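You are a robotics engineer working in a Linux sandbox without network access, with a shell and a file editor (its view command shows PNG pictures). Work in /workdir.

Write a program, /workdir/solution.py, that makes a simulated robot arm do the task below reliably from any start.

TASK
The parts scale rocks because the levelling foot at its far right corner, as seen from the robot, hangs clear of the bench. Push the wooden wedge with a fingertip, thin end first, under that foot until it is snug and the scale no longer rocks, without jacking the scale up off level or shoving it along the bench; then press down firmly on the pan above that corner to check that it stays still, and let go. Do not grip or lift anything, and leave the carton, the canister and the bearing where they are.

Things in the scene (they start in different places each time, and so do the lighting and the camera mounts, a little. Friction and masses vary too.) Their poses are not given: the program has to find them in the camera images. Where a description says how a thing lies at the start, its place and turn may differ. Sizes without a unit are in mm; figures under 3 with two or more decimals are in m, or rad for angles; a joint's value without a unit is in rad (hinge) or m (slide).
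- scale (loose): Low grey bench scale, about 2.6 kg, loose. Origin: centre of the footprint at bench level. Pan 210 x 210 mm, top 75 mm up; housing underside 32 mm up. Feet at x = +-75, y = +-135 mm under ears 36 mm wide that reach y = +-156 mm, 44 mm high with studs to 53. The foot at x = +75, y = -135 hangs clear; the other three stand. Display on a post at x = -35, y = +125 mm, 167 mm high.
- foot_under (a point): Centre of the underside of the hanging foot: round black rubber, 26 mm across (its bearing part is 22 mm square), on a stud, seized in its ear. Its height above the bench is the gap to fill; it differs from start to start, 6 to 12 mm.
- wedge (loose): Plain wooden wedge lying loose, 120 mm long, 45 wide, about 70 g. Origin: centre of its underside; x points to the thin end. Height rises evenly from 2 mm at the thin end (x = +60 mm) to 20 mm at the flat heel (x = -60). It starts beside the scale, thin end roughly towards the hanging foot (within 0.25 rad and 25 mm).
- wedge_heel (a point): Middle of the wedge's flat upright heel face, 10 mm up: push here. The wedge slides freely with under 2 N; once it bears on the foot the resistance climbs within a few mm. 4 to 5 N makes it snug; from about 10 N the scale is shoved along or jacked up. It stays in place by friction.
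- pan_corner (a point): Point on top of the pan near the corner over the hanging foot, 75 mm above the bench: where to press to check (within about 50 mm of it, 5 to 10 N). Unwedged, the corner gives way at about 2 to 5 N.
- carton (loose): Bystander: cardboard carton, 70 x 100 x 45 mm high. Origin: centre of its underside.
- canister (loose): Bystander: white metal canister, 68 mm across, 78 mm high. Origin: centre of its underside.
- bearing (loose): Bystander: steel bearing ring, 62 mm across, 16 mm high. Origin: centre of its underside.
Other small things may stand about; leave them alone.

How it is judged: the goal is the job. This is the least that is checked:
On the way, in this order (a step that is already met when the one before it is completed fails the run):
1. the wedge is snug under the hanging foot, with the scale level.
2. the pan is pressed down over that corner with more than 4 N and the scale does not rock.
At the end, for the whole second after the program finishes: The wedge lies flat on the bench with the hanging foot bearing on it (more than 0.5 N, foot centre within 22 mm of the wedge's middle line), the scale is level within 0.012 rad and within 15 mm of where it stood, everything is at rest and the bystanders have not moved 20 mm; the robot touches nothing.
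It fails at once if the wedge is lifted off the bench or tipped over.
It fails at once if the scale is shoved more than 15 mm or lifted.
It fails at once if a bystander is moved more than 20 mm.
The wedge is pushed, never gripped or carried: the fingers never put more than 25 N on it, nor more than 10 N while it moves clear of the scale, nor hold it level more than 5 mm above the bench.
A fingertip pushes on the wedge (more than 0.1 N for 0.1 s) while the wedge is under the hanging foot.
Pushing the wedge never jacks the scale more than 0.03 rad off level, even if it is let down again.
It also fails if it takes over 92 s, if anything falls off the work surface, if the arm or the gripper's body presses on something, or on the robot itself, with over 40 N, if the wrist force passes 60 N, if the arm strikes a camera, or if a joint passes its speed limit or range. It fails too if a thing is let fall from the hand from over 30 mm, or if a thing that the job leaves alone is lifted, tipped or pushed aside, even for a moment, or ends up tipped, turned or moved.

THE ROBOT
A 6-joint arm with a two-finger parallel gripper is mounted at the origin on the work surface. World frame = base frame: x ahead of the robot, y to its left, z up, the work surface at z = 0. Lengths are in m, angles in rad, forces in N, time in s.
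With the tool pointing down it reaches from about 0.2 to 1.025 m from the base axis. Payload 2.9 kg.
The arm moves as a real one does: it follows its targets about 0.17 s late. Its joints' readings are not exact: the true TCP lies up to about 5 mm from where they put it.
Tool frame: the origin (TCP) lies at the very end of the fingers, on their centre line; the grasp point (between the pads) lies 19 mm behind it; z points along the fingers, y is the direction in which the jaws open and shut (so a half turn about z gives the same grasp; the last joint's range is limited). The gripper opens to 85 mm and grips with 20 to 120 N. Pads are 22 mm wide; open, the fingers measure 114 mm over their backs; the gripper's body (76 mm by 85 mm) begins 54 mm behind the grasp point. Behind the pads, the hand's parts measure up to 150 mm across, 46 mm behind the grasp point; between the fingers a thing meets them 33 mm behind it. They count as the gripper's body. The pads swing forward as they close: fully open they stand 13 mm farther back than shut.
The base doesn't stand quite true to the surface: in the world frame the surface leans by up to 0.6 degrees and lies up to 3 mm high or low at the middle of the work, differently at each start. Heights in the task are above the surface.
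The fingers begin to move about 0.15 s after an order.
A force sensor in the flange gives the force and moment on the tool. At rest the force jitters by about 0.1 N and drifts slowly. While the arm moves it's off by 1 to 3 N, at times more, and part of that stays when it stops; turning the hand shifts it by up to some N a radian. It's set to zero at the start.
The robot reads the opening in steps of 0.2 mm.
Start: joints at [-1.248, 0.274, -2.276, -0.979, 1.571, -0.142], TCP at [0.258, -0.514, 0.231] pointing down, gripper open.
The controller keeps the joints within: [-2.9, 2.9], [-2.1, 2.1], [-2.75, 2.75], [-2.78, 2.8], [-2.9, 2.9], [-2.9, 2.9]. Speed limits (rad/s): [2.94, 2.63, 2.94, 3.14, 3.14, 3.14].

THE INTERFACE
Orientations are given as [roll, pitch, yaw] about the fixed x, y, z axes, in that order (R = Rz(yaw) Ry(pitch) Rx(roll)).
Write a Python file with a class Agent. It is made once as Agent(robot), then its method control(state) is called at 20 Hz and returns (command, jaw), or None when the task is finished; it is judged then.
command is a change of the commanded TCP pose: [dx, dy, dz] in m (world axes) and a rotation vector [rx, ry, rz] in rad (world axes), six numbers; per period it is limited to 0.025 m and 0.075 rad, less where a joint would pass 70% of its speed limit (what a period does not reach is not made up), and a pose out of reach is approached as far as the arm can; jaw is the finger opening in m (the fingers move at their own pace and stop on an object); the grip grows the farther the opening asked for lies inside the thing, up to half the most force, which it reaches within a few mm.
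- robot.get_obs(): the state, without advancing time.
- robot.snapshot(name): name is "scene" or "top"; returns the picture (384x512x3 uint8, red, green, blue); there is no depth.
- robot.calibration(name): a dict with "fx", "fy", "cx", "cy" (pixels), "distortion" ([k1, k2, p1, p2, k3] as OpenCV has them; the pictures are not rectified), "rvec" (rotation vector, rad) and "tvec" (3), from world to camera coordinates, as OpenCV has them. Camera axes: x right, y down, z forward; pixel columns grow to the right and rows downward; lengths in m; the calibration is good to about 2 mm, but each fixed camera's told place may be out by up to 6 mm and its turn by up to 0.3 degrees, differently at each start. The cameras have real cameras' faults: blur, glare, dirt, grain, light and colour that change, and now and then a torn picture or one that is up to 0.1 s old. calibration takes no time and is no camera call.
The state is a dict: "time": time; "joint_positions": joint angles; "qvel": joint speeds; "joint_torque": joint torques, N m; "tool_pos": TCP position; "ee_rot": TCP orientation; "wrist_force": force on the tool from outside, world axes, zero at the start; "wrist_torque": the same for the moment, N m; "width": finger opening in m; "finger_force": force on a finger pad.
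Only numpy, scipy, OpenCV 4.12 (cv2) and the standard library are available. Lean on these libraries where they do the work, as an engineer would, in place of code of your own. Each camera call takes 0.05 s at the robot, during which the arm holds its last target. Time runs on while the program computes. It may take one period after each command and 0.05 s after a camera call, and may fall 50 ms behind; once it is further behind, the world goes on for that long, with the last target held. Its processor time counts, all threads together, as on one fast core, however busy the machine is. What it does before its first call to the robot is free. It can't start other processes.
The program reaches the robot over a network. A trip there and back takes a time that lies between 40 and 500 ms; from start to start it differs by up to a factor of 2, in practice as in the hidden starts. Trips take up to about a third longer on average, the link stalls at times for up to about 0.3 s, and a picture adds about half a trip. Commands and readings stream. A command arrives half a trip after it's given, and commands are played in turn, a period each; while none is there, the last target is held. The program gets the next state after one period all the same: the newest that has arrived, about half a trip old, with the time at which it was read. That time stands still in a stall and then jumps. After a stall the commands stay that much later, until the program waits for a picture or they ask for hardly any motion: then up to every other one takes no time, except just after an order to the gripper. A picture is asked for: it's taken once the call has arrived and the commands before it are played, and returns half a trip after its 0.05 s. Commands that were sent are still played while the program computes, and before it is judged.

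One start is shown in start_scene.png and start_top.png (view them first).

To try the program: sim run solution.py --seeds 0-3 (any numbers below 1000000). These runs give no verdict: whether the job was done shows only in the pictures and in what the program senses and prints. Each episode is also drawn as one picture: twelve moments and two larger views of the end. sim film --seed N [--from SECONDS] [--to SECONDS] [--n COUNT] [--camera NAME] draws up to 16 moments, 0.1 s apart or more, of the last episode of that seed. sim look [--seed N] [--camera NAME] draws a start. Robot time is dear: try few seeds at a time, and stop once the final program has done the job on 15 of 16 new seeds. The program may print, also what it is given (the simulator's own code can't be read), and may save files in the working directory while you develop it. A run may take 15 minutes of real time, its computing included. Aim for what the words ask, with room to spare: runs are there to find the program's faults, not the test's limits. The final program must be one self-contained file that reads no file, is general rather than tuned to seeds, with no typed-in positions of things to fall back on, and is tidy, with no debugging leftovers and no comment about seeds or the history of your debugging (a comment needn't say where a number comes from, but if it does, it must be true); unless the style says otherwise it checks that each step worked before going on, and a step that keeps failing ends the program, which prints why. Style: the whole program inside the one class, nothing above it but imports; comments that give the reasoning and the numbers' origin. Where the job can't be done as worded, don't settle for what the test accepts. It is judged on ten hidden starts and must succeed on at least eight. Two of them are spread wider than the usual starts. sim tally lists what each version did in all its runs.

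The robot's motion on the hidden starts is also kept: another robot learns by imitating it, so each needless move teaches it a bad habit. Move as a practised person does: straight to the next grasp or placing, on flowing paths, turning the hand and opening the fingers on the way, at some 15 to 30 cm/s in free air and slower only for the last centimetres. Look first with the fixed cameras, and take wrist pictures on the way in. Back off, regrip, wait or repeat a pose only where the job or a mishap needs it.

View /workdir/start_scene.png

View /workdir/start_top.png

```bash
cd /workdir; ls -la; sim --help; nproc; python3 -c "import cv2,scipy,numpy;print(cv2.__version__,scipy.__version__,numpy.__version__)"
```

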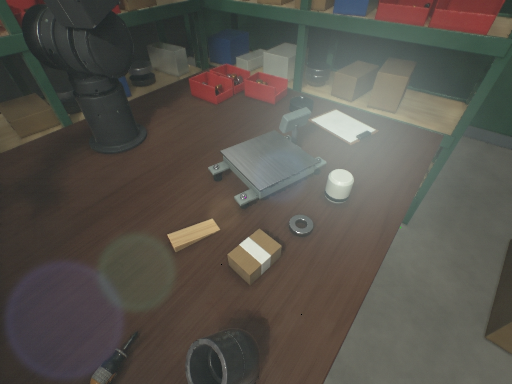

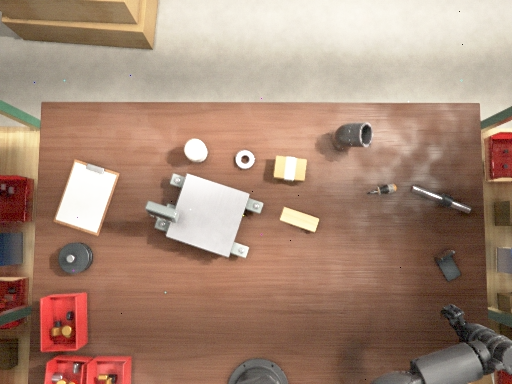

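```text
total 544
drwxr-xr-x  3 agent agent   4096 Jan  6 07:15 .
drwxr-xr-x 23 root  root    4096 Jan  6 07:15 ..
drwxr-xr-x  2 agent agent   4096 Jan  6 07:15 pics
-rw-r--r--  1 agent agent 237901 Jan  1  1970 start_scene.png
-rw-r--r--  1 agent agent 301576 Jan  1  1970 start_top.png
usage: sim [-h] {run,look,film,tally} ...

positional arguments:
  {run,look,film,tally}

options:
  -h, --help            show this help message and exit
4
4.12.0 1.16.1 2.3.5
```

```bash
cd /workdir; sim run --help; sim look --help; sim film --help; sim look --seed 1; sim look --seed 2 --camera top; ls -la . pics
```

```bash
cd /workdir; python3 -c "
import cv2
a=cv2.imread('start_scene.png')[90:300,140:380];b=cv2.imread('start_top.png')[110:290,130:340]
a=cv2.resize(a,None,fx=4,fy=4,interpolation=cv2.INTER_CUBIC);b=cv2.resize(b,(980,840),interpolation=cv2.INTER_CUBIC)
cv2.imwrite('z.png',cv2.hconcat([a,b]))"
```

View /workdir/z.png

```text
usage: sim run [-h] [--seeds SEEDS] [--film] program

positional arguments:
  program

options:
  -h, --help     show this help message and exit
  --seeds SEEDS
  --film
usage: sim look [-h] [--seed SEED] [--camera CAMERA]

options:
  -h, --help       show this help message and exit
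  --seed SEED
  --camera CAMERA
usage: sim film [-h] [--seed SEED] [--from START] [--to STOP] [--n N]
                [--camera CAMERA]

options:
  -h, --help       show this help message and exit
  --seed SEED
  --from START
  --to STOP
  --n N
  --camera CAMERA
picture: /workdir/pics/look_1.png
picture: /workdir/pics/look_2.png
.:
total 544
drwxr-xr-x  3 agent agent   4096 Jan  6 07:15 .
drwxr-xr-x 23 root  root    4096 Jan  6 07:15 ..
drwxr-xr-x  2 agent agent   4096 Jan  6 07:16 pics
-rw-r--r--  1 agent agent 237901 Jan  1  1970 start_scene.png
-rw-r--r--  1 agent agent 301576 Jan  1  1970 start_top.png

pics:
total 664
drwxr-xr-x 2 agent agent   4096 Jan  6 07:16 .
drwxr-xr-x 3 agent agent   4096 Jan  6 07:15 ..
-rw-r--r-- 1 agent agent 241783 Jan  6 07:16 look_1.png
-rw-r--r-- 1 agent agent 424282 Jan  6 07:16 look_2.png
```

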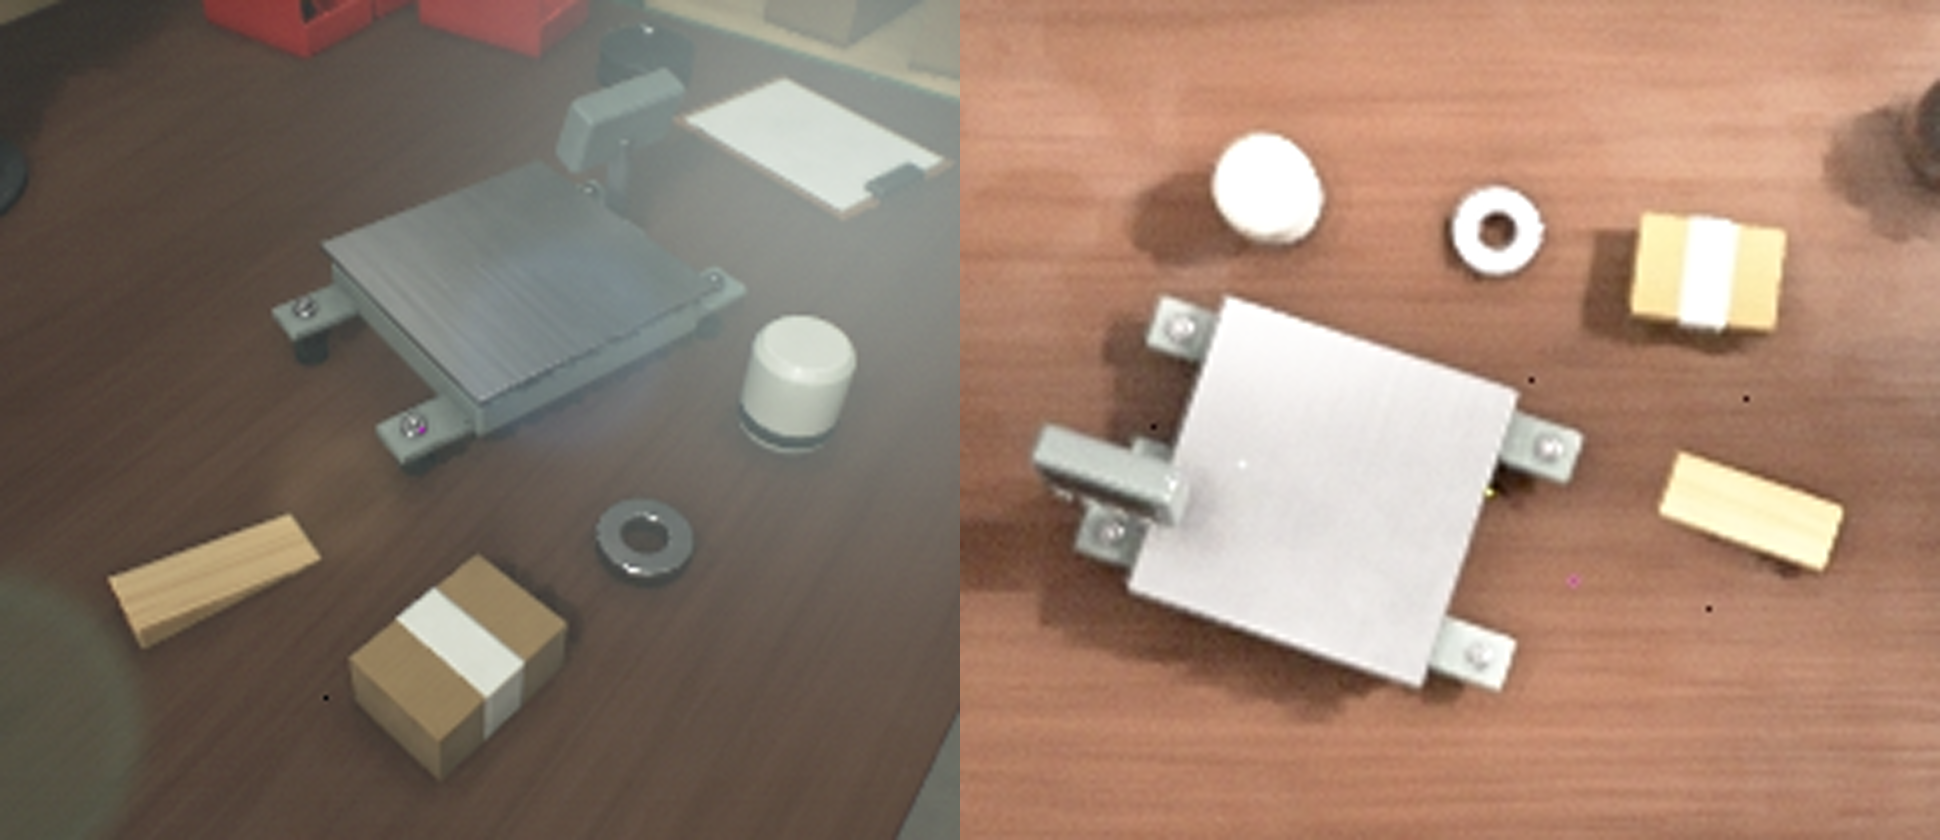

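View /workdir/pics/look_1.png

View /workdir/pics/look_2.png

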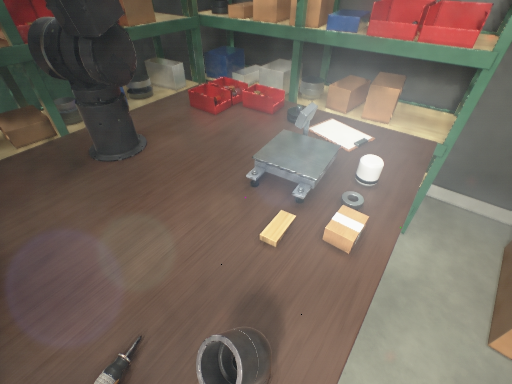

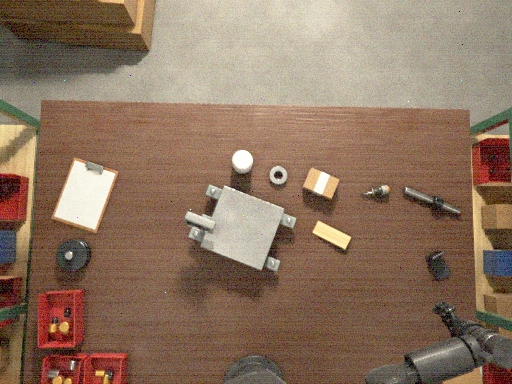

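```bash
cd /workdir; mkdir -p data; cat > cap.py <<'E'
import numpy as np, pickle, time, os
class Agent:
    def __init__(s, robot):
        s.r=robot
    def control(s, st):
        r=s.r; d={'cal':{n:r.calibration(n) for n in('top','scene')},'img':{'top':[],'scene':[]},'st':st}
        ts=[st['time']]
        for k in range(2):
            for n in('top','scene'):
                d['img'][n].append(r.snapshot(n)); ts.append(r.get_obs()['time'])
        print(np.round(ts,2))
        f='/workdir/data/c%d.pkl'%time.time_ns()
        pickle.dump(d,open(f,'wb')); print(f)
        return None
E
time sim run cap.py --seeds 0-11; ls data pics; python3 -c "
import pickle,glob,cv2,numpy as np
for f in sorted(glob.glob('data/*'))[:3]:
    d=pickle.load(open(f,'rb'))
    for n,c in d['cal'].items():
        print(n,c);R=cv2.Rodrigues(np.array(c['rvec']))[0];print(-R.T@np.array(c['tvec']))
print(d['st'])"
```

```text
seed 0: ran (1.81 s)
  peaks (forces smoothed over 0.04 s; joint_speed as a share of its limit): {'wrist_N': 0.02, 'joint_speed': 0.0}
  printed:
    [0.   0.1  0.23 0.36 0.48]
    /workdir/data/c1799219849641894679.pkl
seed 1: ran (1.74 s)
  peaks (forces smoothed over 0.04 s; joint_speed as a share of its limit): {'wrist_N': 0.02, 'joint_speed': 0.0}
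  printed:
    [0.   0.09 0.2  0.32 0.42]
    /workdir/data/c1799219847841964627.pkl
seed 2: ran (1.76 s)
  peaks (forces smoothed over 0.04 s; joint_speed as a share of its limit): {'wrist_N': 0.03, 'joint_speed': 0.0}
  printed:
    [0.   0.1  0.22 0.32 0.44]
    /workdir/data/c1799219847637846084.pkl
seed 3: ran (1.74 s)
  peaks (forces smoothed over 0.04 s; joint_speed as a share of its limit): {'wrist_N': 0.02, 'joint_speed': 0.0}
  printed:
    [0.   0.09 0.2  0.32 0.42]
    /workdir/data/c1799219849676616939.pkl
seed 4: ran (1.74 s)
  peaks (forces smoothed over 0.04 s; joint_speed as a share of its limit): {'wrist_N': 0.02, 'joint_speed': 0.0}
  printed:
    [0.   0.09 0.2  0.32 0.42]
    /workdir/data/c1799219854725403748.pkl
seed 5: ran (1.84 s)
  peaks (forces smoothed over 0.04 s; joint_speed as a share of its limit): {'wrist_N': 0.03, 'joint_speed': 0.0}
  printed:
    [0.   0.11 0.25 0.38 0.52]
    /workdir/data/c1799219854783692075.pkl
seed 6: ran (1.85 s)
  peaks (forces smoothed over 0.04 s; joint_speed as a share of its limit): {'wrist_N': 0.02, 'joint_speed': 0.0}
  printed:
    [0.   0.12 0.25 0.39 0.52]
    /workdir/data/c1799219857658238079.pkl
seed 7: ran (1.74 s)
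  peaks (forces smoothed over 0.04 s; joint_speed as a share of its limit): {'wrist_N': 0.02, 'joint_speed': 0.0}
  printed:
    [0.   0.09 0.2  0.32 0.42]
    /workdir/data/c1799219857393316912.pkl
seed 8: ran (1.86 s)
  peaks (forces smoothed over 0.04 s; joint_speed as a share of its limit): {'wrist_N': 0.02, 'joint_speed': 0.0}
  printed:
    [0.   0.12 0.26 0.39 0.53]
    /workdir/data/c1799219861796485017.pkl
seed 9: ran (1.74 s)
  peaks (forces smoothed over 0.04 s; joint_speed as a share of its limit): {'wrist_N': 0.02, 'joint_speed': 0.0}
  printed:
    [0.   0.09 0.2  0.32 0.42]
    /workdir/data/c1799219861498309294.pkl
seed 10: ran (1.74 s)
  peaks (forces smoothed over 0.04 s; joint_speed as a share of its limit): {'wrist_N': 0.02, 'joint_speed': 0.0}
  printed:
    [0.   0.09 0.2  0.32 0.42]
    /workdir/data/c1799219864466993820.pkl
seed 11: ran (1.74 s)
  peaks (forces smoothed over 0.04 s; joint_speed as a share of its limit): {'wrist_N': 0.02, 'joint_speed': 0.0}
  printed:
    [0.   0.09 0.2  0.32 0.42]
    /workdir/data/c1799219864608479347.pkl
12 run
data:
c1799219847637846084.pkl
c1799219847841964627.pkl
c1799219849641894679.pkl
c1799219849676616939.pkl
c1799219854725403748.pkl
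c1799219854783692075.pkl
c1799219857393316912.pkl
c1799219857658238079.pkl
c1799219861498309294.pkl
c1799219861796485017.pkl
c1799219864466993820.pkl
c1799219864608479347.pkl

pics:
look_1.png
look_2.png
top {'fx': 407.28000000000003, 'fy': 407.28000000000003, 'cx': 253.74, 'cy': 197.18, 'distortion': array([-0.0003,  0.    ,  0.    ,  0.    ,  0.    ]), 'rvec': array([ 2.19549451, -2.16207551,  0.12300995]), 'tvec': array([1.29315278e-04, 6.25717404e-01, 1.33421757e+00])}
[0.4929481  0.02988543 1.3884408 ]
scene {'fx': 265.70666666666665, 'fy': 265.70666666666665, 'cx': 255.5, 'cy': 191.5, 'distortion': array([0.0016, 0.    , 0.    , 0.    , 0.    ]), 'rvec': array([ 2.23348127,  0.77704513, -0.34544919]), 'tvec': array([-0.48823635, -0.21575899,  1.00152777])}
[ 0.92991923 -0.37093271  0.53445646]
top {'fx': 407.28000000000003, 'fy': 407.28000000000003, 'cx': 253.74, 'cy': 197.18, 'distortion': array([-0.0003,  0.    ,  0.    ,  0.    ,  0.    ]), 'rvec': array([ 2.15205115, -2.1960671 ,  0.09703608]), 'tvec': array([0.03676993, 0.61833985, 1.33406226])}
[0.49542901 0.02332471 1.38471093]
scene {'fx': 265.70666666666665, 'fy': 265.70666666666665, 'cx': 255.5, 'cy': 191.5, 'distortion': array([0.0016, 0.    , 0.    , 0.    , 0.    ]), 'rvec': array([ 2.18280813,  0.71390777, -0.32992453]), 'tvec': array([-0.50826561, -0.16808569,  0.9866996 ])}
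[ 0.91858207 -0.39450689  0.51062131]
top {'fx': 407.28000000000003, 'fy': 407.28000000000003, 'cx': 253.74, 'cy': 197.18, 'distortion': array([-0.0003,  0.    ,  0.    ,  0.    ,  0.    ]), 'rvec': array([ 2.16516506, -2.18152267,  0.09451498]), 'tvec': array([0.01345837, 0.62301087, 1.31443011])}
[0.50170426 0.00439331 1.3654024 ]
scene {'fx': 265.70666666666665, 'fy': 265.70666666666665, 'cx': 255.5, 'cy': 191.5, 'distortion': array([0.0016, 0.    , 0.    , 0.    , 0.    ]), 'rvec': array([ 2.23256623,  0.76439037, -0.31931543]), 'tvec': array([-0.49362869, -0.19730902,  0.99738118])}
[ 0.91165443 -0.37645026  0.5518521 ]
{'time': 0.0, 'joint_positions': array([-1.24829888,  0.27429172, -2.27618999, -0.97846859,  1.5708001 ,
       -0.14230385]), 'qvel': array([ 1.33483784e-03, -7.53698293e-04, -2.55063634e-03, -1.55927615e-03,
       -2.52983921e-03, -5.41277990e-05]), 'joint_torque': array([-1.40288702e-01, -4.96724567e+01,  2.01778911e+01, -8.57242081e+00,
       -1.88192373e-03,  1.93328113e-03]), 'tool_pos': array([ 0.25759015, -0.51363553,  0.23079206]), 'ee_rot': array([-3.14141635e+00,  1.20395982e-03, -1.10599493e+00]), 'wrist_force': array([0., 0., 0.]), 'wrist_torque': array([-4.10507518e-05, -5.77597192e-04,  3.49394548e-04]), 'finger_force': 0.0, 'width': 0.085428}

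real	0m23.838s
user	0m0.039s
sys	0m0.008s
```

```bash
cd /workdir; python3 -c "
import pickle,glob,cv2,numpy as np
T=[];S=[]
for f in sorted(glob.glob('data/c*')):
    d=pickle.load(open(f,'rb'))
    T.append(cv2.resize(d['img']['top'][0][100:320,110:400,::-1],None,fx=1.7,fy=1.7,interpolation=cv2.INTER_CUBIC))
    S.append(cv2.resize(d['img']['scene'][0][80:300,120:410,::-1],None,fx=1.7,fy=1.7,interpolation=cv2.INTER_CUBIC))
for n,L in(('t',T),('s',S)):
    cv2.imwrite(n+'.png',cv2.vconcat([cv2.hconcat(L[i:i+4]) for i in(0,4,8)]))
"
```

View /workdir/t.png

View /workdir/s.png

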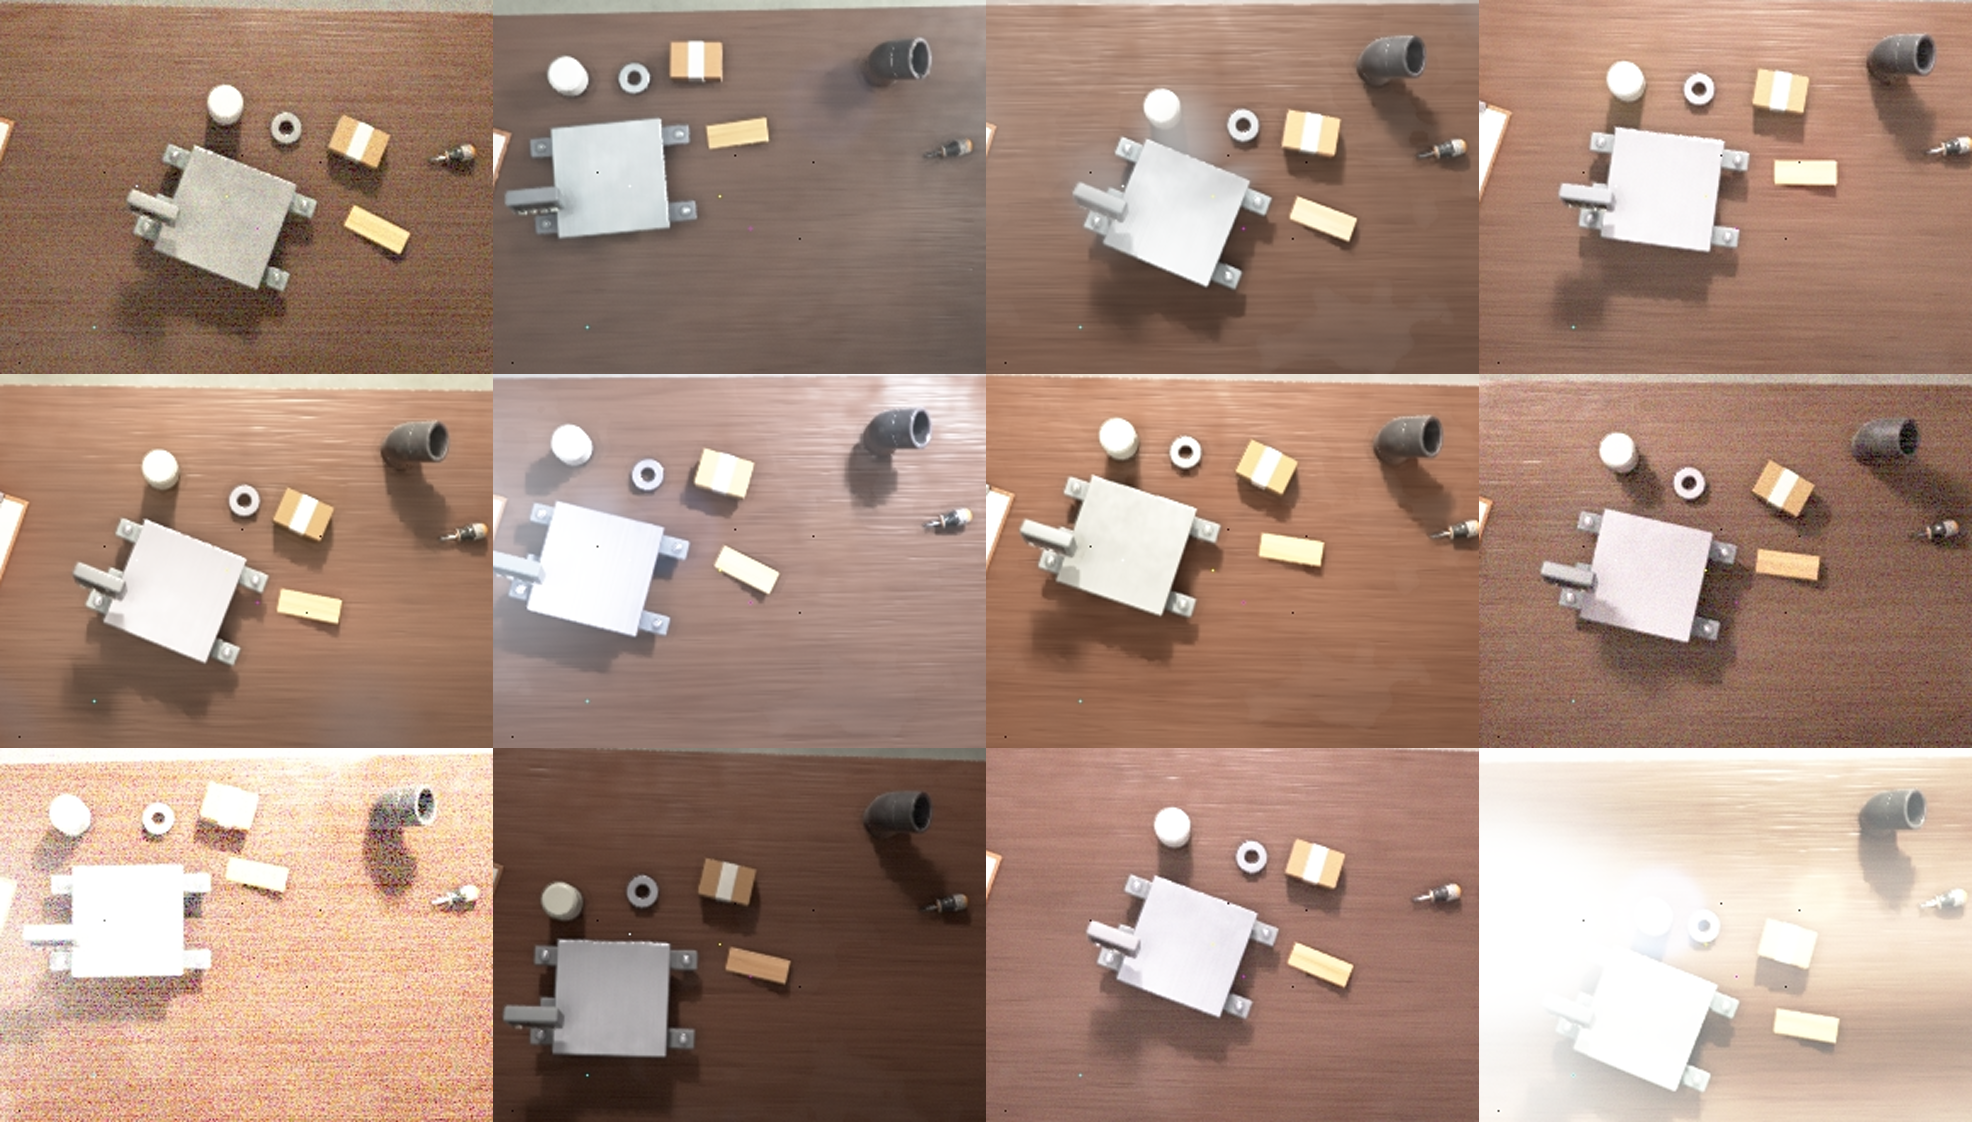

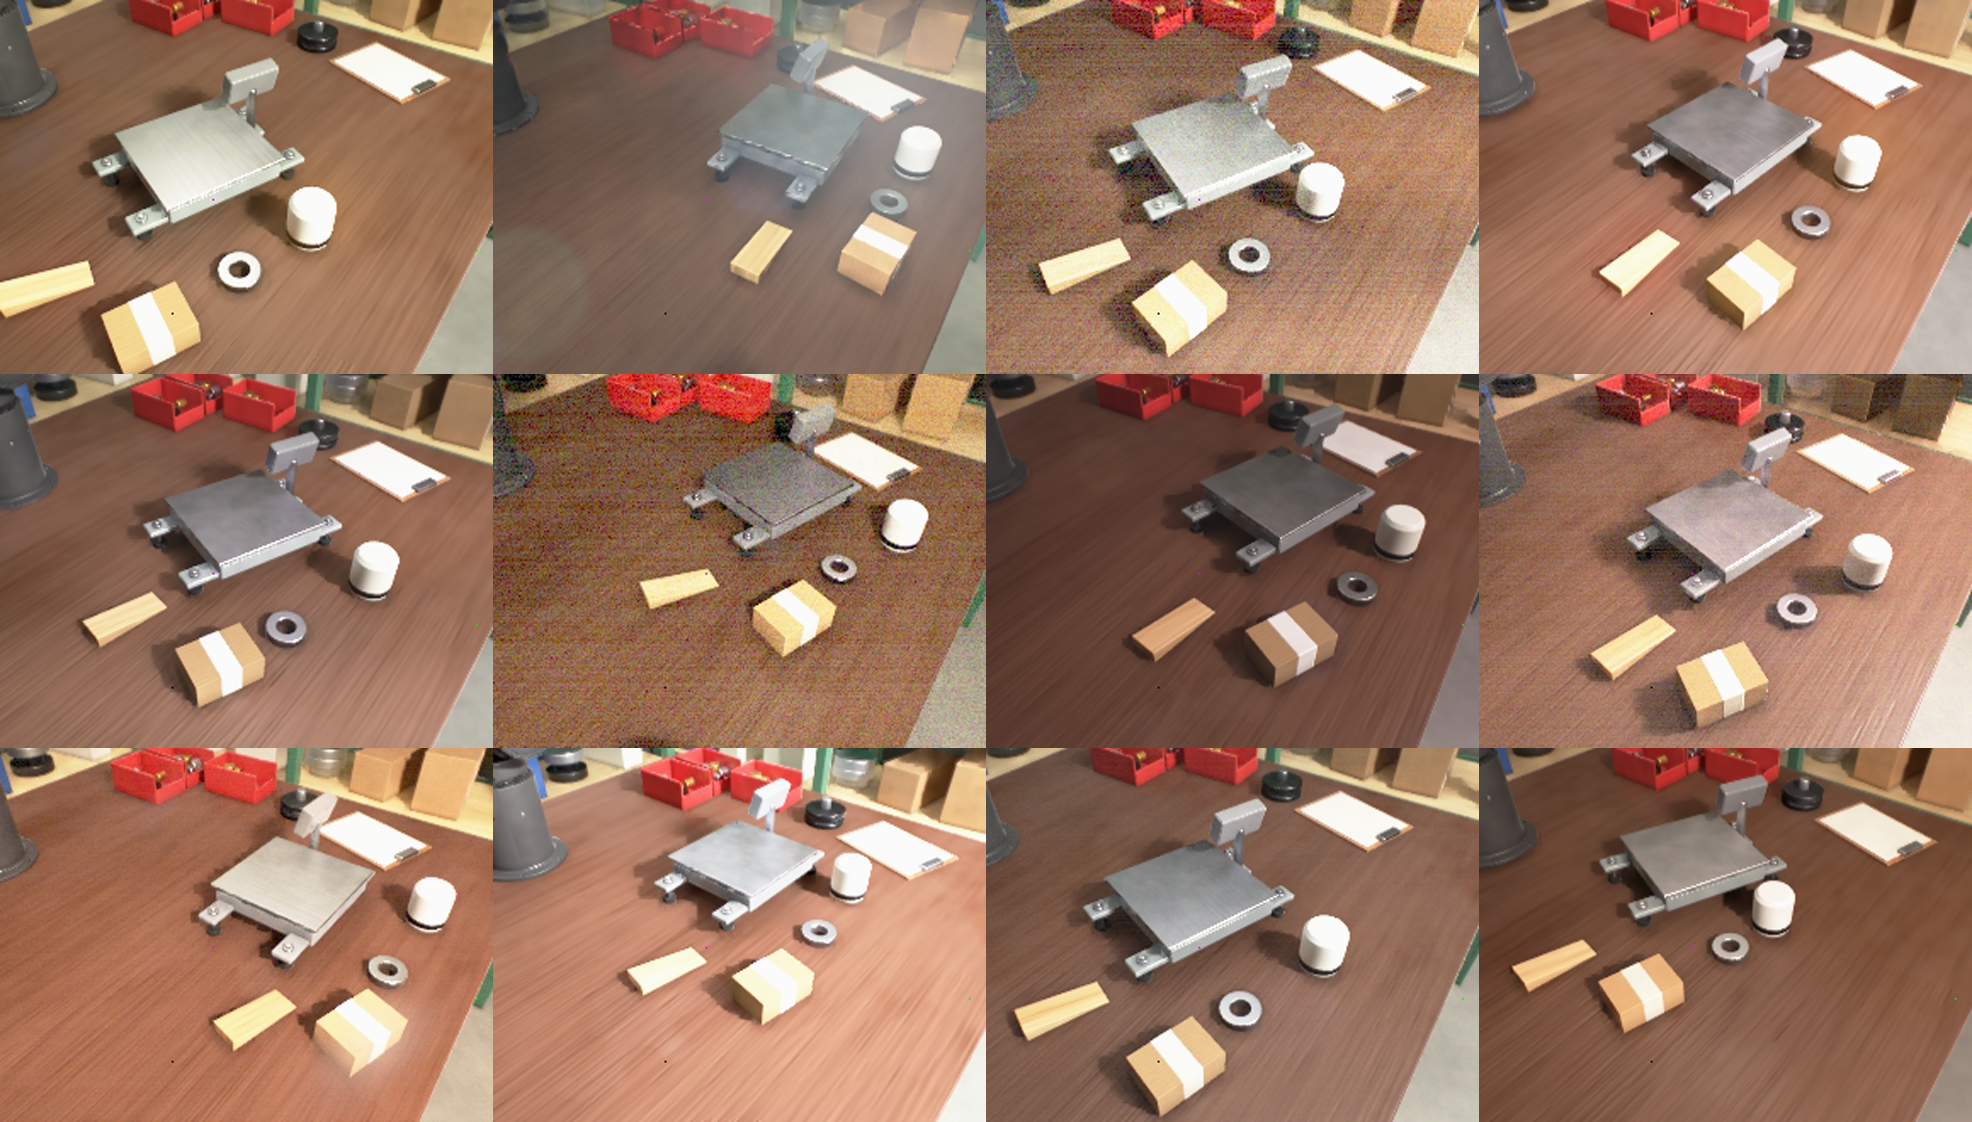

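```bash
cd /workdir; cat > vis.py <<'E'
import cv2, numpy as np
from scipy.ndimage import gaussian_filter1d
from scipy.optimize import least_squares
from scipy.spatial.transform import Rotation
class V:
    CAMERAS=('top','scene')
    FOOT=np.array([.075,-.135,0])
    def __init__(self,cal):
        self.cal={}
        for n in self.CAMERAS:
            c=cal[n]
            K=np.array([[c['fx'],0,c['cx']],[0,c['fy'],c['cy']],[0,0,1]])
            R=Rotation.from_rotvec(c['rvec']).as_matrix()
            self.cal[n]=(K,np.asarray(c['distortion'],float),R,-R.T@c['tvec'])
        self.error={n:np.zeros(6) for n in self.CAMERAS}
        self.bench=np.zeros(3)
        K,_,R,C=self.cal['top']; self.middle=C-R[2]*C[2]/R[2,2]
    def prep(self,name,shots):
        K,dist=self.cal[name][:2]
        return cv2.undistort(np.mean(shots,axis=0,dtype=np.float32),K,dist)
    def matrix(self,name,error=None):
        K,_,R,C=self.cal[name]
        e=self.error[name] if error is None else error
        R=cv2.Rodrigues(e[3:])[0]@R
        return K@np.c_[R,-R@(C+e[:3])]
    def project(self,name,pts,error=None):
        P=self.matrix(name,error)
        q=pts@P[:,:3].T+P[:,3]
        return q[...,:2]/q[...,2:]
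    @staticmethod
    def turn(yaw):
        c,s=np.cos(yaw),np.sin(yaw)
        return np.array([[c,-s,0],[s,c,0],[0,0,1]])
    def place(self,pose,pts,bench=None):
        b=self.bench if bench is None else bench
        p=pts@self.turn(pose[2]).T+[pose[0],pose[1],0]
        p[...,2]+=b[0]+(p[...,:2]-self.middle[:2])@b[1:]
        return p
    @staticmethod
    def block(x0,x1,y0,y1,z0,z1,z1b=None):
        z1b=z1 if z1b is None else z1b
        low=[(x0,y0,z0),(x1,y0,z0),(x1,y1,z0),(x0,y1,z0)]
        top=[(x0,y0,z1),(x1,y0,z1b),(x1,y1,z1b),(x0,y1,z1)]
        return np.array(low+top)/1000
    def blocks(self,thing):
        if thing=='wedge': return [self.block(-60,60,-22.5,22.5,0,20,2)]
        B=[self.block(-105,105,-105,105,PZ,75),self.block(-H,H,-H,H,32,PZ)]
        for x in(-75,75):
            B+= [self.block(x-18,x+18,-156,-H,32,44),self.block(x-18,x+18,H,156,32,44)]
        return B
    def outline(self,name,thing,pose,hiders=()):
        hulls=[cv2.convexHull(self.project(name,h).astype(np.float32)) for h in hiders]
        if thing=='scale':
            hulls.append(cv2.convexHull(self.project(name,self.place(pose,self.block(-65,-5,70,180,30,167))).astype(np.float32)))
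        B=self.blocks(thing)
        px=[self.project(name,self.place(pose,b)).astype(np.float32) for b in B]
        own=[cv2.convexHull(p) for p in px]
        out=[]
        for i,b in enumerate(B):
            ring=cv2.convexHull(px[i],returnPoints=False).ravel()
            others=hulls+own[:i]+own[i+1:]
            for j,k in zip(ring,np.roll(ring,-1)):
                length=np.linalg.norm(px[i][j]-px[i][k])
                if length<6: continue
                cuts=np.linspace(1/length,1-1/length,max(1,round(length/12))+1)
                for s in zip(cuts,cuts[1:]):
                    probe=px[i][j]+np.outer([.8*s[0]+.2*s[1],.2*s[0]+.8*s[1]],px[i][k]-px[i][j])
                    if all(cv2.pointPolygonTest(h,tuple(p),True)<-1 for h in others for p in probe):
                        out.append(b[j]+np.outer(s,b[k]-b[j]))
        return np.array(out).reshape(-1,2,3)
    def measure(self,name,img,pose,pieces,reach):
        e=self.project(name,self.place(pose,pieces))
        d=e[:,1]-e[:,0]
        n=np.c_[d[:,1],-d[:,0]]/np.linalg.norm(d,axis=1)[:,None]
        off=np.arange(-reach-2,reach+2.01,.1)
        grid=(e[:,0,None,None]+d[:,None,None]*np.linspace(0,1,10)[:,None,None]+n[:,None,None]*off[:,None]).astype(np.float32)
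        strips=cv2.remap(img,grid.reshape(-1,len(off),2),None,cv2.INTER_LINEAR).reshape(len(e),10,len(off),3)
        slope=gaussian_filter1d(strips.mean(1),6,axis=1,order=1)*10
        g=np.linalg.norm(slope,axis=2)[:,20:-20]; off=off[20:-20]
        k=np.argmax(g*np.exp(-.5*(off/(1.5*reach))**2),axis=1)
        peak=g[np.arange(len(k)),k]
        ok=(k>0)&(k<len(off)-1)&(peak>4)
        return pieces[ok],(e.mean(1)+n*off[k][:,None])[ok],n[ok],peak[ok]
    def search(self,images,lines,centre,radius,yaws,cell,slack):
        n=int(radius/cell); maps={}
        for name,img in images.items():
            P=self.matrix(name); soft=cv2.GaussianBlur(img,(0,0),.8); S=[]
            for yaw in yaws:
                score=np.zeros((2*n+1,2*n+1),np.float32); grads={}
                pad=int(max(max(abs(l[1]),abs(l[2])) for l in lines)/1000/cell)+2
                R=self.turn(yaw)
                for axis,x,y,z,length in lines:
                    if (axis,z,length) not in grads:
                        if z not in grads:
                            o=np.r_[centre[:2],z/1000]-R@[1,1,0]*(n+pad)*cell
                            Hm=P@np.vstack([np.c_[R[:,:2]*cell,o],[0,0,1]])
                            grads[z]=cv2.warpPerspective(soft,Hm,(2*(n+pad)+1,)*2,flags=cv2.INTER_LINEAR|cv2.WARP_INVERSE_MAP,borderMode=cv2.BORDER_REPLICATE)
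                        along=np.ones(int(length/1000/cell)|1,np.float32); along/=len(along)
                        across=np.float32([-1,0,1])
                        g=cv2.sepFilter2D(grads[z],-1,*((along,across) if axis=='x' else (across,along)))
                        g=cv2.sqrt(cv2.transform(g*g,np.ones((1,3))))
                        floor=cv2.blur(g,(15,15))+3
                        grads[axis,z,length]=g/(g+2*floor)
                    i,j=pad+round(y/1000/cell),pad+round(x/1000/cell)
                    score+=grads[axis,z,length][i-n:i+n+1,j-n:j+n+1]
                S.append(score/len(lines))
            maps[name]=np.array(S)
        k=np.ones((2*slack+1,)*2,np.uint8)
        total=sum(np.array([cv2.dilate(s,k) for s in m]) for m in maps.values())
        a,i,j=np.unravel_index(total.argmax(),total.shape)
        res={}
        for name,m in maps.items():
            i0,j0=max(i-slack,0),max(j-slack,0)
            w=m[a,i0:i+slack+1,j0:j+slack+1]; di,dj=np.unravel_index(w.argmax(),w.shape)
            res[name]=np.r_[centre[:2]+(self.turn(yaws[a])@[j0+dj-n,i0+di-n,0])[:2]*cell,yaws[a]]
        t2=total.copy(); t2[:,max(i-8,0):i+9,max(j-8,0):j+9]=0
        self.dbg=(round(total.max()/len(maps),2),round(t2.max()/len(maps),2))
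        return res
    SCALE_LINES=([('x',x,y,75,65) for x in(-70,0,70) for y in(-105,105)]+[('y',x,y,75,65) for y in(-70,0,70) for x in(-105,105)]
        +[('x',x,y,44,35) for x in(-75,75) for y in(-156,156)]+[('y',x,y,44,35) for x in(-93,-57,57,93) for y in(-135,135)])
    WEDGE_LINES=([('x',x,y,11-.15*x,40) for x in(-40,0,40) for y in(-22.5,22.5)]+[('y',x,0,11-.15*x,40) for x in(-60,-60,60,60)])
    def misfit(self,name,pose,edges,error=None,bench=None):
        pieces,px,n,peak=edges
        return np.sum((self.project(name,self.place(pose,pieces.mean(1),bench),error)-px)*n,axis=1)
    def fit(self,images,thing,pose,hiders=()):
        for reach in(3.5,2.5,1.5):
            E={n:self.measure(n,im,pose,self.outline(n,thing,pose,hiders),reach) for n,im in images.items()}
            pose=least_squares(lambda p:np.concatenate([self.misfit(n,p,e) for n,e in E.items()]),pose,loss='cauchy',f_scale=reach/3,x_scale=[.003,.003,.03],xtol=1e-4,ftol=1e-3).x
        return pose,E
    def adjust(self,poses,edges):
        sig=np.r_[[.003]*3,[.0026]*3,[.003]*3,[.0026]*3,.0018,.005,.005]
        def res(v):
            u=v[:15]*sig; r=[v[:15]]
            for i,E in enumerate(edges):
                for j,n in enumerate(self.CAMERAS):
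                    m=self.misfit(n,v[15+3*i:18+3*i],E[n],u[6*j:6*j+6],u[12:])/.5
                    r.append(m/(1+m*m/4)**.25)
            return np.concatenate(r)
        v=least_squares(res,np.r_[np.zeros(15),np.ravel(poses)],x_scale='jac',ftol=1e-3).x
        u=v[:15]*sig
        self.error=dict(zip(self.CAMERAS,(u[:6],u[6:12]))); self.bench=u[12:]
        return v[15:].reshape(-1,3)
    def survey(self,images):
        g=self.search(images,self.SCALE_LINES,self.middle,.4,np.arange(-.9,.91,.06),.006,2); d1=self.dbg
        E={}
        for n in images: 
            p,e=self.fit({n:images[n]},'scale',g[n]); E.update(e)
        scale,=self.adjust([p],[E])
        scale,E=self.fit(images,'scale',scale)
        c=self.place(scale,self.FOOT-[0,.15,0])
        g=self.search(images,self.WEDGE_LINES,c,.1,scale[2]+np.pi/2+np.arange(-.72,.73,.06),.0035,1)
        wedge,W=self.fit(images,'wedge',np.mean(list(g.values()),axis=0))
        scale,wedge=self.adjust([scale,wedge],[E,W])
        self.dbg=(d1,self.dbg)
        return scale,wedge,E,W
PZ=66;H=100
E
cat > tv.py <<'E'
import pickle,glob,time,sys
from vis import *
cv2.setNumThreads(1)
np.set_printoptions(precision=3,suppress=True,linewidth=200)
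O={'top':[],'scene':[]}
for f in sorted(glob.glob('data/c*')):
    d=pickle.load(open(f,'rb')); v=V(d['cal']); t=time.process_time()
    im={n:v.prep(n,d['img'][n]) for n in v.CAMERAS}
    s,w,E,W=v.survey(im); t=time.process_time()-t
    ft=v.turn(w[2]).T@(v.place(s,v.FOOT)-np.r_[w[:2],0])
    print('%.2f'%t,s,w,'rel',round(w[2]-s[2]-np.pi/2,2),(ft[:2]*1000).round(),np.array(v.dbg).ravel(),[(len(X[n][0]),round(float(np.median(abs(v.misfit(n,p,X[n])))),2)) for p,X in((s,E),(w,W)) for n in v.CAMERAS],(v.error['top'][:3]*1e3).round(),(v.error['scene'][:3]*1e3).round())
    for n in v.CAMERAS:
        c=v.project(n,v.place(s,np.array([0,-.1,.03]))).astype(int)-[95,65]; Z=5
        I=cv2.resize(np.clip(im[n][c[1]:c[1]+130,c[0]:c[0]+190,::-1],0,255).astype(np.uint8),None,fx=Z,fy=Z,interpolation=cv2.INTER_CUBIC)
        for p,th,X in((s,'scale',E),(w,'wedge',W)):
            for e in v.project(n,v.place(p,v.outline(n,th,p))):
                e=((e-c+.5)*Z-.5).round().astype(int); cv2.line(I,tuple(e[0]),tuple(e[1]),(0,255,0),1)
            for q in X[n][1]: cv2.circle(I,tuple(((q-c+.5)*Z-.5).round().astype(int)),2,(255,0,0),-1)
        O[n].append(I)
for k,idx in enumerate(((0,1,2),(3,4,5),(6,7,8),(9,10,11))):
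    cv2.imwrite('o%d.png'%k,cv2.vconcat([cv2.hconcat([O['top'][i],O['scene'][i]]) for i in idx]))
E
OMP_NUM_THREADS=1 python3 tv.py
```

View /workdir/o1.png

```text
Traceback (most recent call last):
  File "/workdir/tv.py", line 9, in <module>
    s,w,E,W=v.survey(im); t=time.process_time()-t
            ~~~~~~~~^^^^
  File "/workdir/vis.py", line 144, in survey
    g=self.search(images,self.SCALE_LINES,self.middle,.4,np.arange(-.9,.91,.06),.006,2); d1=self.dbg
  File "/workdir/vis.py", line 105, in search
    score+=grads[axis,z,length][i-n:i+n+1,j-n:j+n+1]
ValueError: operands could not be broadcast together with shapes (133,133) (0,0) (133,133)
```

```text
The path /workdir/o1.png does not exist. Please provide a valid path.
```

```bash
cd /workdir; sed -i 's|i,j=pad+round(y/1000/cell),pad+round(x/1000/cell)|i,j=n+pad+round(y/1000/cell),n+pad+round(x/1000/cell)|' vis.py; OMP_NUM_THREADS=1 python3 tv.py
```

View /workdir/o1.png

```text
0.53 [ 0.518  0.049 -0.353] [ 0.5   -0.253  1.109] rel -0.11 [153.  29.] [0.6  0.37 0.67 0.39] [(21, 0.16), (22, 0.33), (8, 0.15), (12, 0.1)] [-3.  1. -1.] [ 3. -1.  2.]
0.50 [0.599 0.267 0.071] [0.689 0.019 1.668] rel 0.03 [118.  -6.] [0.55 0.36 0.67 0.42] [(17, 0.09), (13, 0.11), (8, 0.11), (8, 0.44)] [ 0. -2.  2.] [-0.  2.  2.]
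0.49 [ 0.528  0.112 -0.395] [ 0.515 -0.171  1.201] rel 0.02 [131.  19.] [0.57 0.38 0.66 0.42] [(21, 0.18), (22, 0.24), (8, 0.35), (10, 0.1)] [-3.  1.  0.] [ 3. -1. -3.]
0.47 [ 0.549  0.157 -0.105] [ 0.592 -0.122  1.579] rel 0.11 [137. -19.] [0.57 0.37 0.65 0.42] [(19, 0.18), (18, 0.41), (8, 0.28), (9, 0.08)] [-1.  3. -1.] [ 1. -3.  4.]
0.49 [ 0.519  0.165 -0.365] [ 0.494 -0.096  1.392] rel 0.19 [115. -27.] [0.6  0.37 0.65 0.41] [(20, 0.12), (19, 0.15), (8, 0.25), (10, 0.14)] [-2.  2.  1.] [ 2. -2. -0.]
0.46 [ 0.557  0.282 -0.257] [ 0.554 -0.004  1.095] rel -0.22 [140.  26.] [0.54 0.37 0.62 0.39] [(19, 0.08), (14, 0.29), (8, 0.28), (9, 0.19)] [-0.  0.  2.] [ 0. -0.  0.]
0.47 [ 0.598  0.237 -0.284] [ 0.604 -0.077  1.438] rel 0.15 [166.  -5.] [0.57 0.38 0.65 0.41] [(17, 0.21), (16, 0.26), (8, 0.22), (8, 0.11)] [-1.  3. -1.] [ 1. -3.  1.]
0.49 [ 0.553  0.159 -0.209] [ 0.579 -0.113  1.456] rel 0.1 [126.  -4.] [0.58 0.4  0.64 0.43] [(19, 0.1), (20, 0.21), (8, 0.17), (10, 0.13)] [-1.  3.  0.] [ 1. -3.  1.]
0.51 [ 0.612  0.244 -0.012] [ 0.706 -0.005  1.322] rel -0.24 [105.  48.] [0.58 0.36 0.6  0.4 ] [(17, 0.37), (17, 0.24), (8, 0.31), (9, 0.15)] [-3.  2. -2.] [ 3. -2.  1.]
0.49 [ 0.455  0.24  -0.01 ] [ 0.523 -0.036  1.366] rel -0.2 [138.  23.] [0.57 0.37 0.6  0.38] [(20, 0.22), (14, 0.3), (8, 0.09), (8, 0.19)] [ 1.  2. -1.] [-1. -2.  2.]
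0.48 [ 0.531  0.094 -0.33 ] [ 0.501 -0.172  1.211] rel -0.03 [126. -13.] [0.58 0.38 0.63 0.42] [(22, 0.18), (22, 0.23), (8, 0.34), (10, 0.13)] [-1.  2.  1.] [ 1. -2.  0.]
0.49 [ 0.418  0.183 -0.384] [ 0.397 -0.129  1.412] rel 0.23 [163. -15.] [0.49 0.32 0.62 0.38] [(19, 0.25), (19, 0.27), (8, 0.4), (10, 0.09)] [-1.  1. -3.] [ 1. -1.  4.]
```

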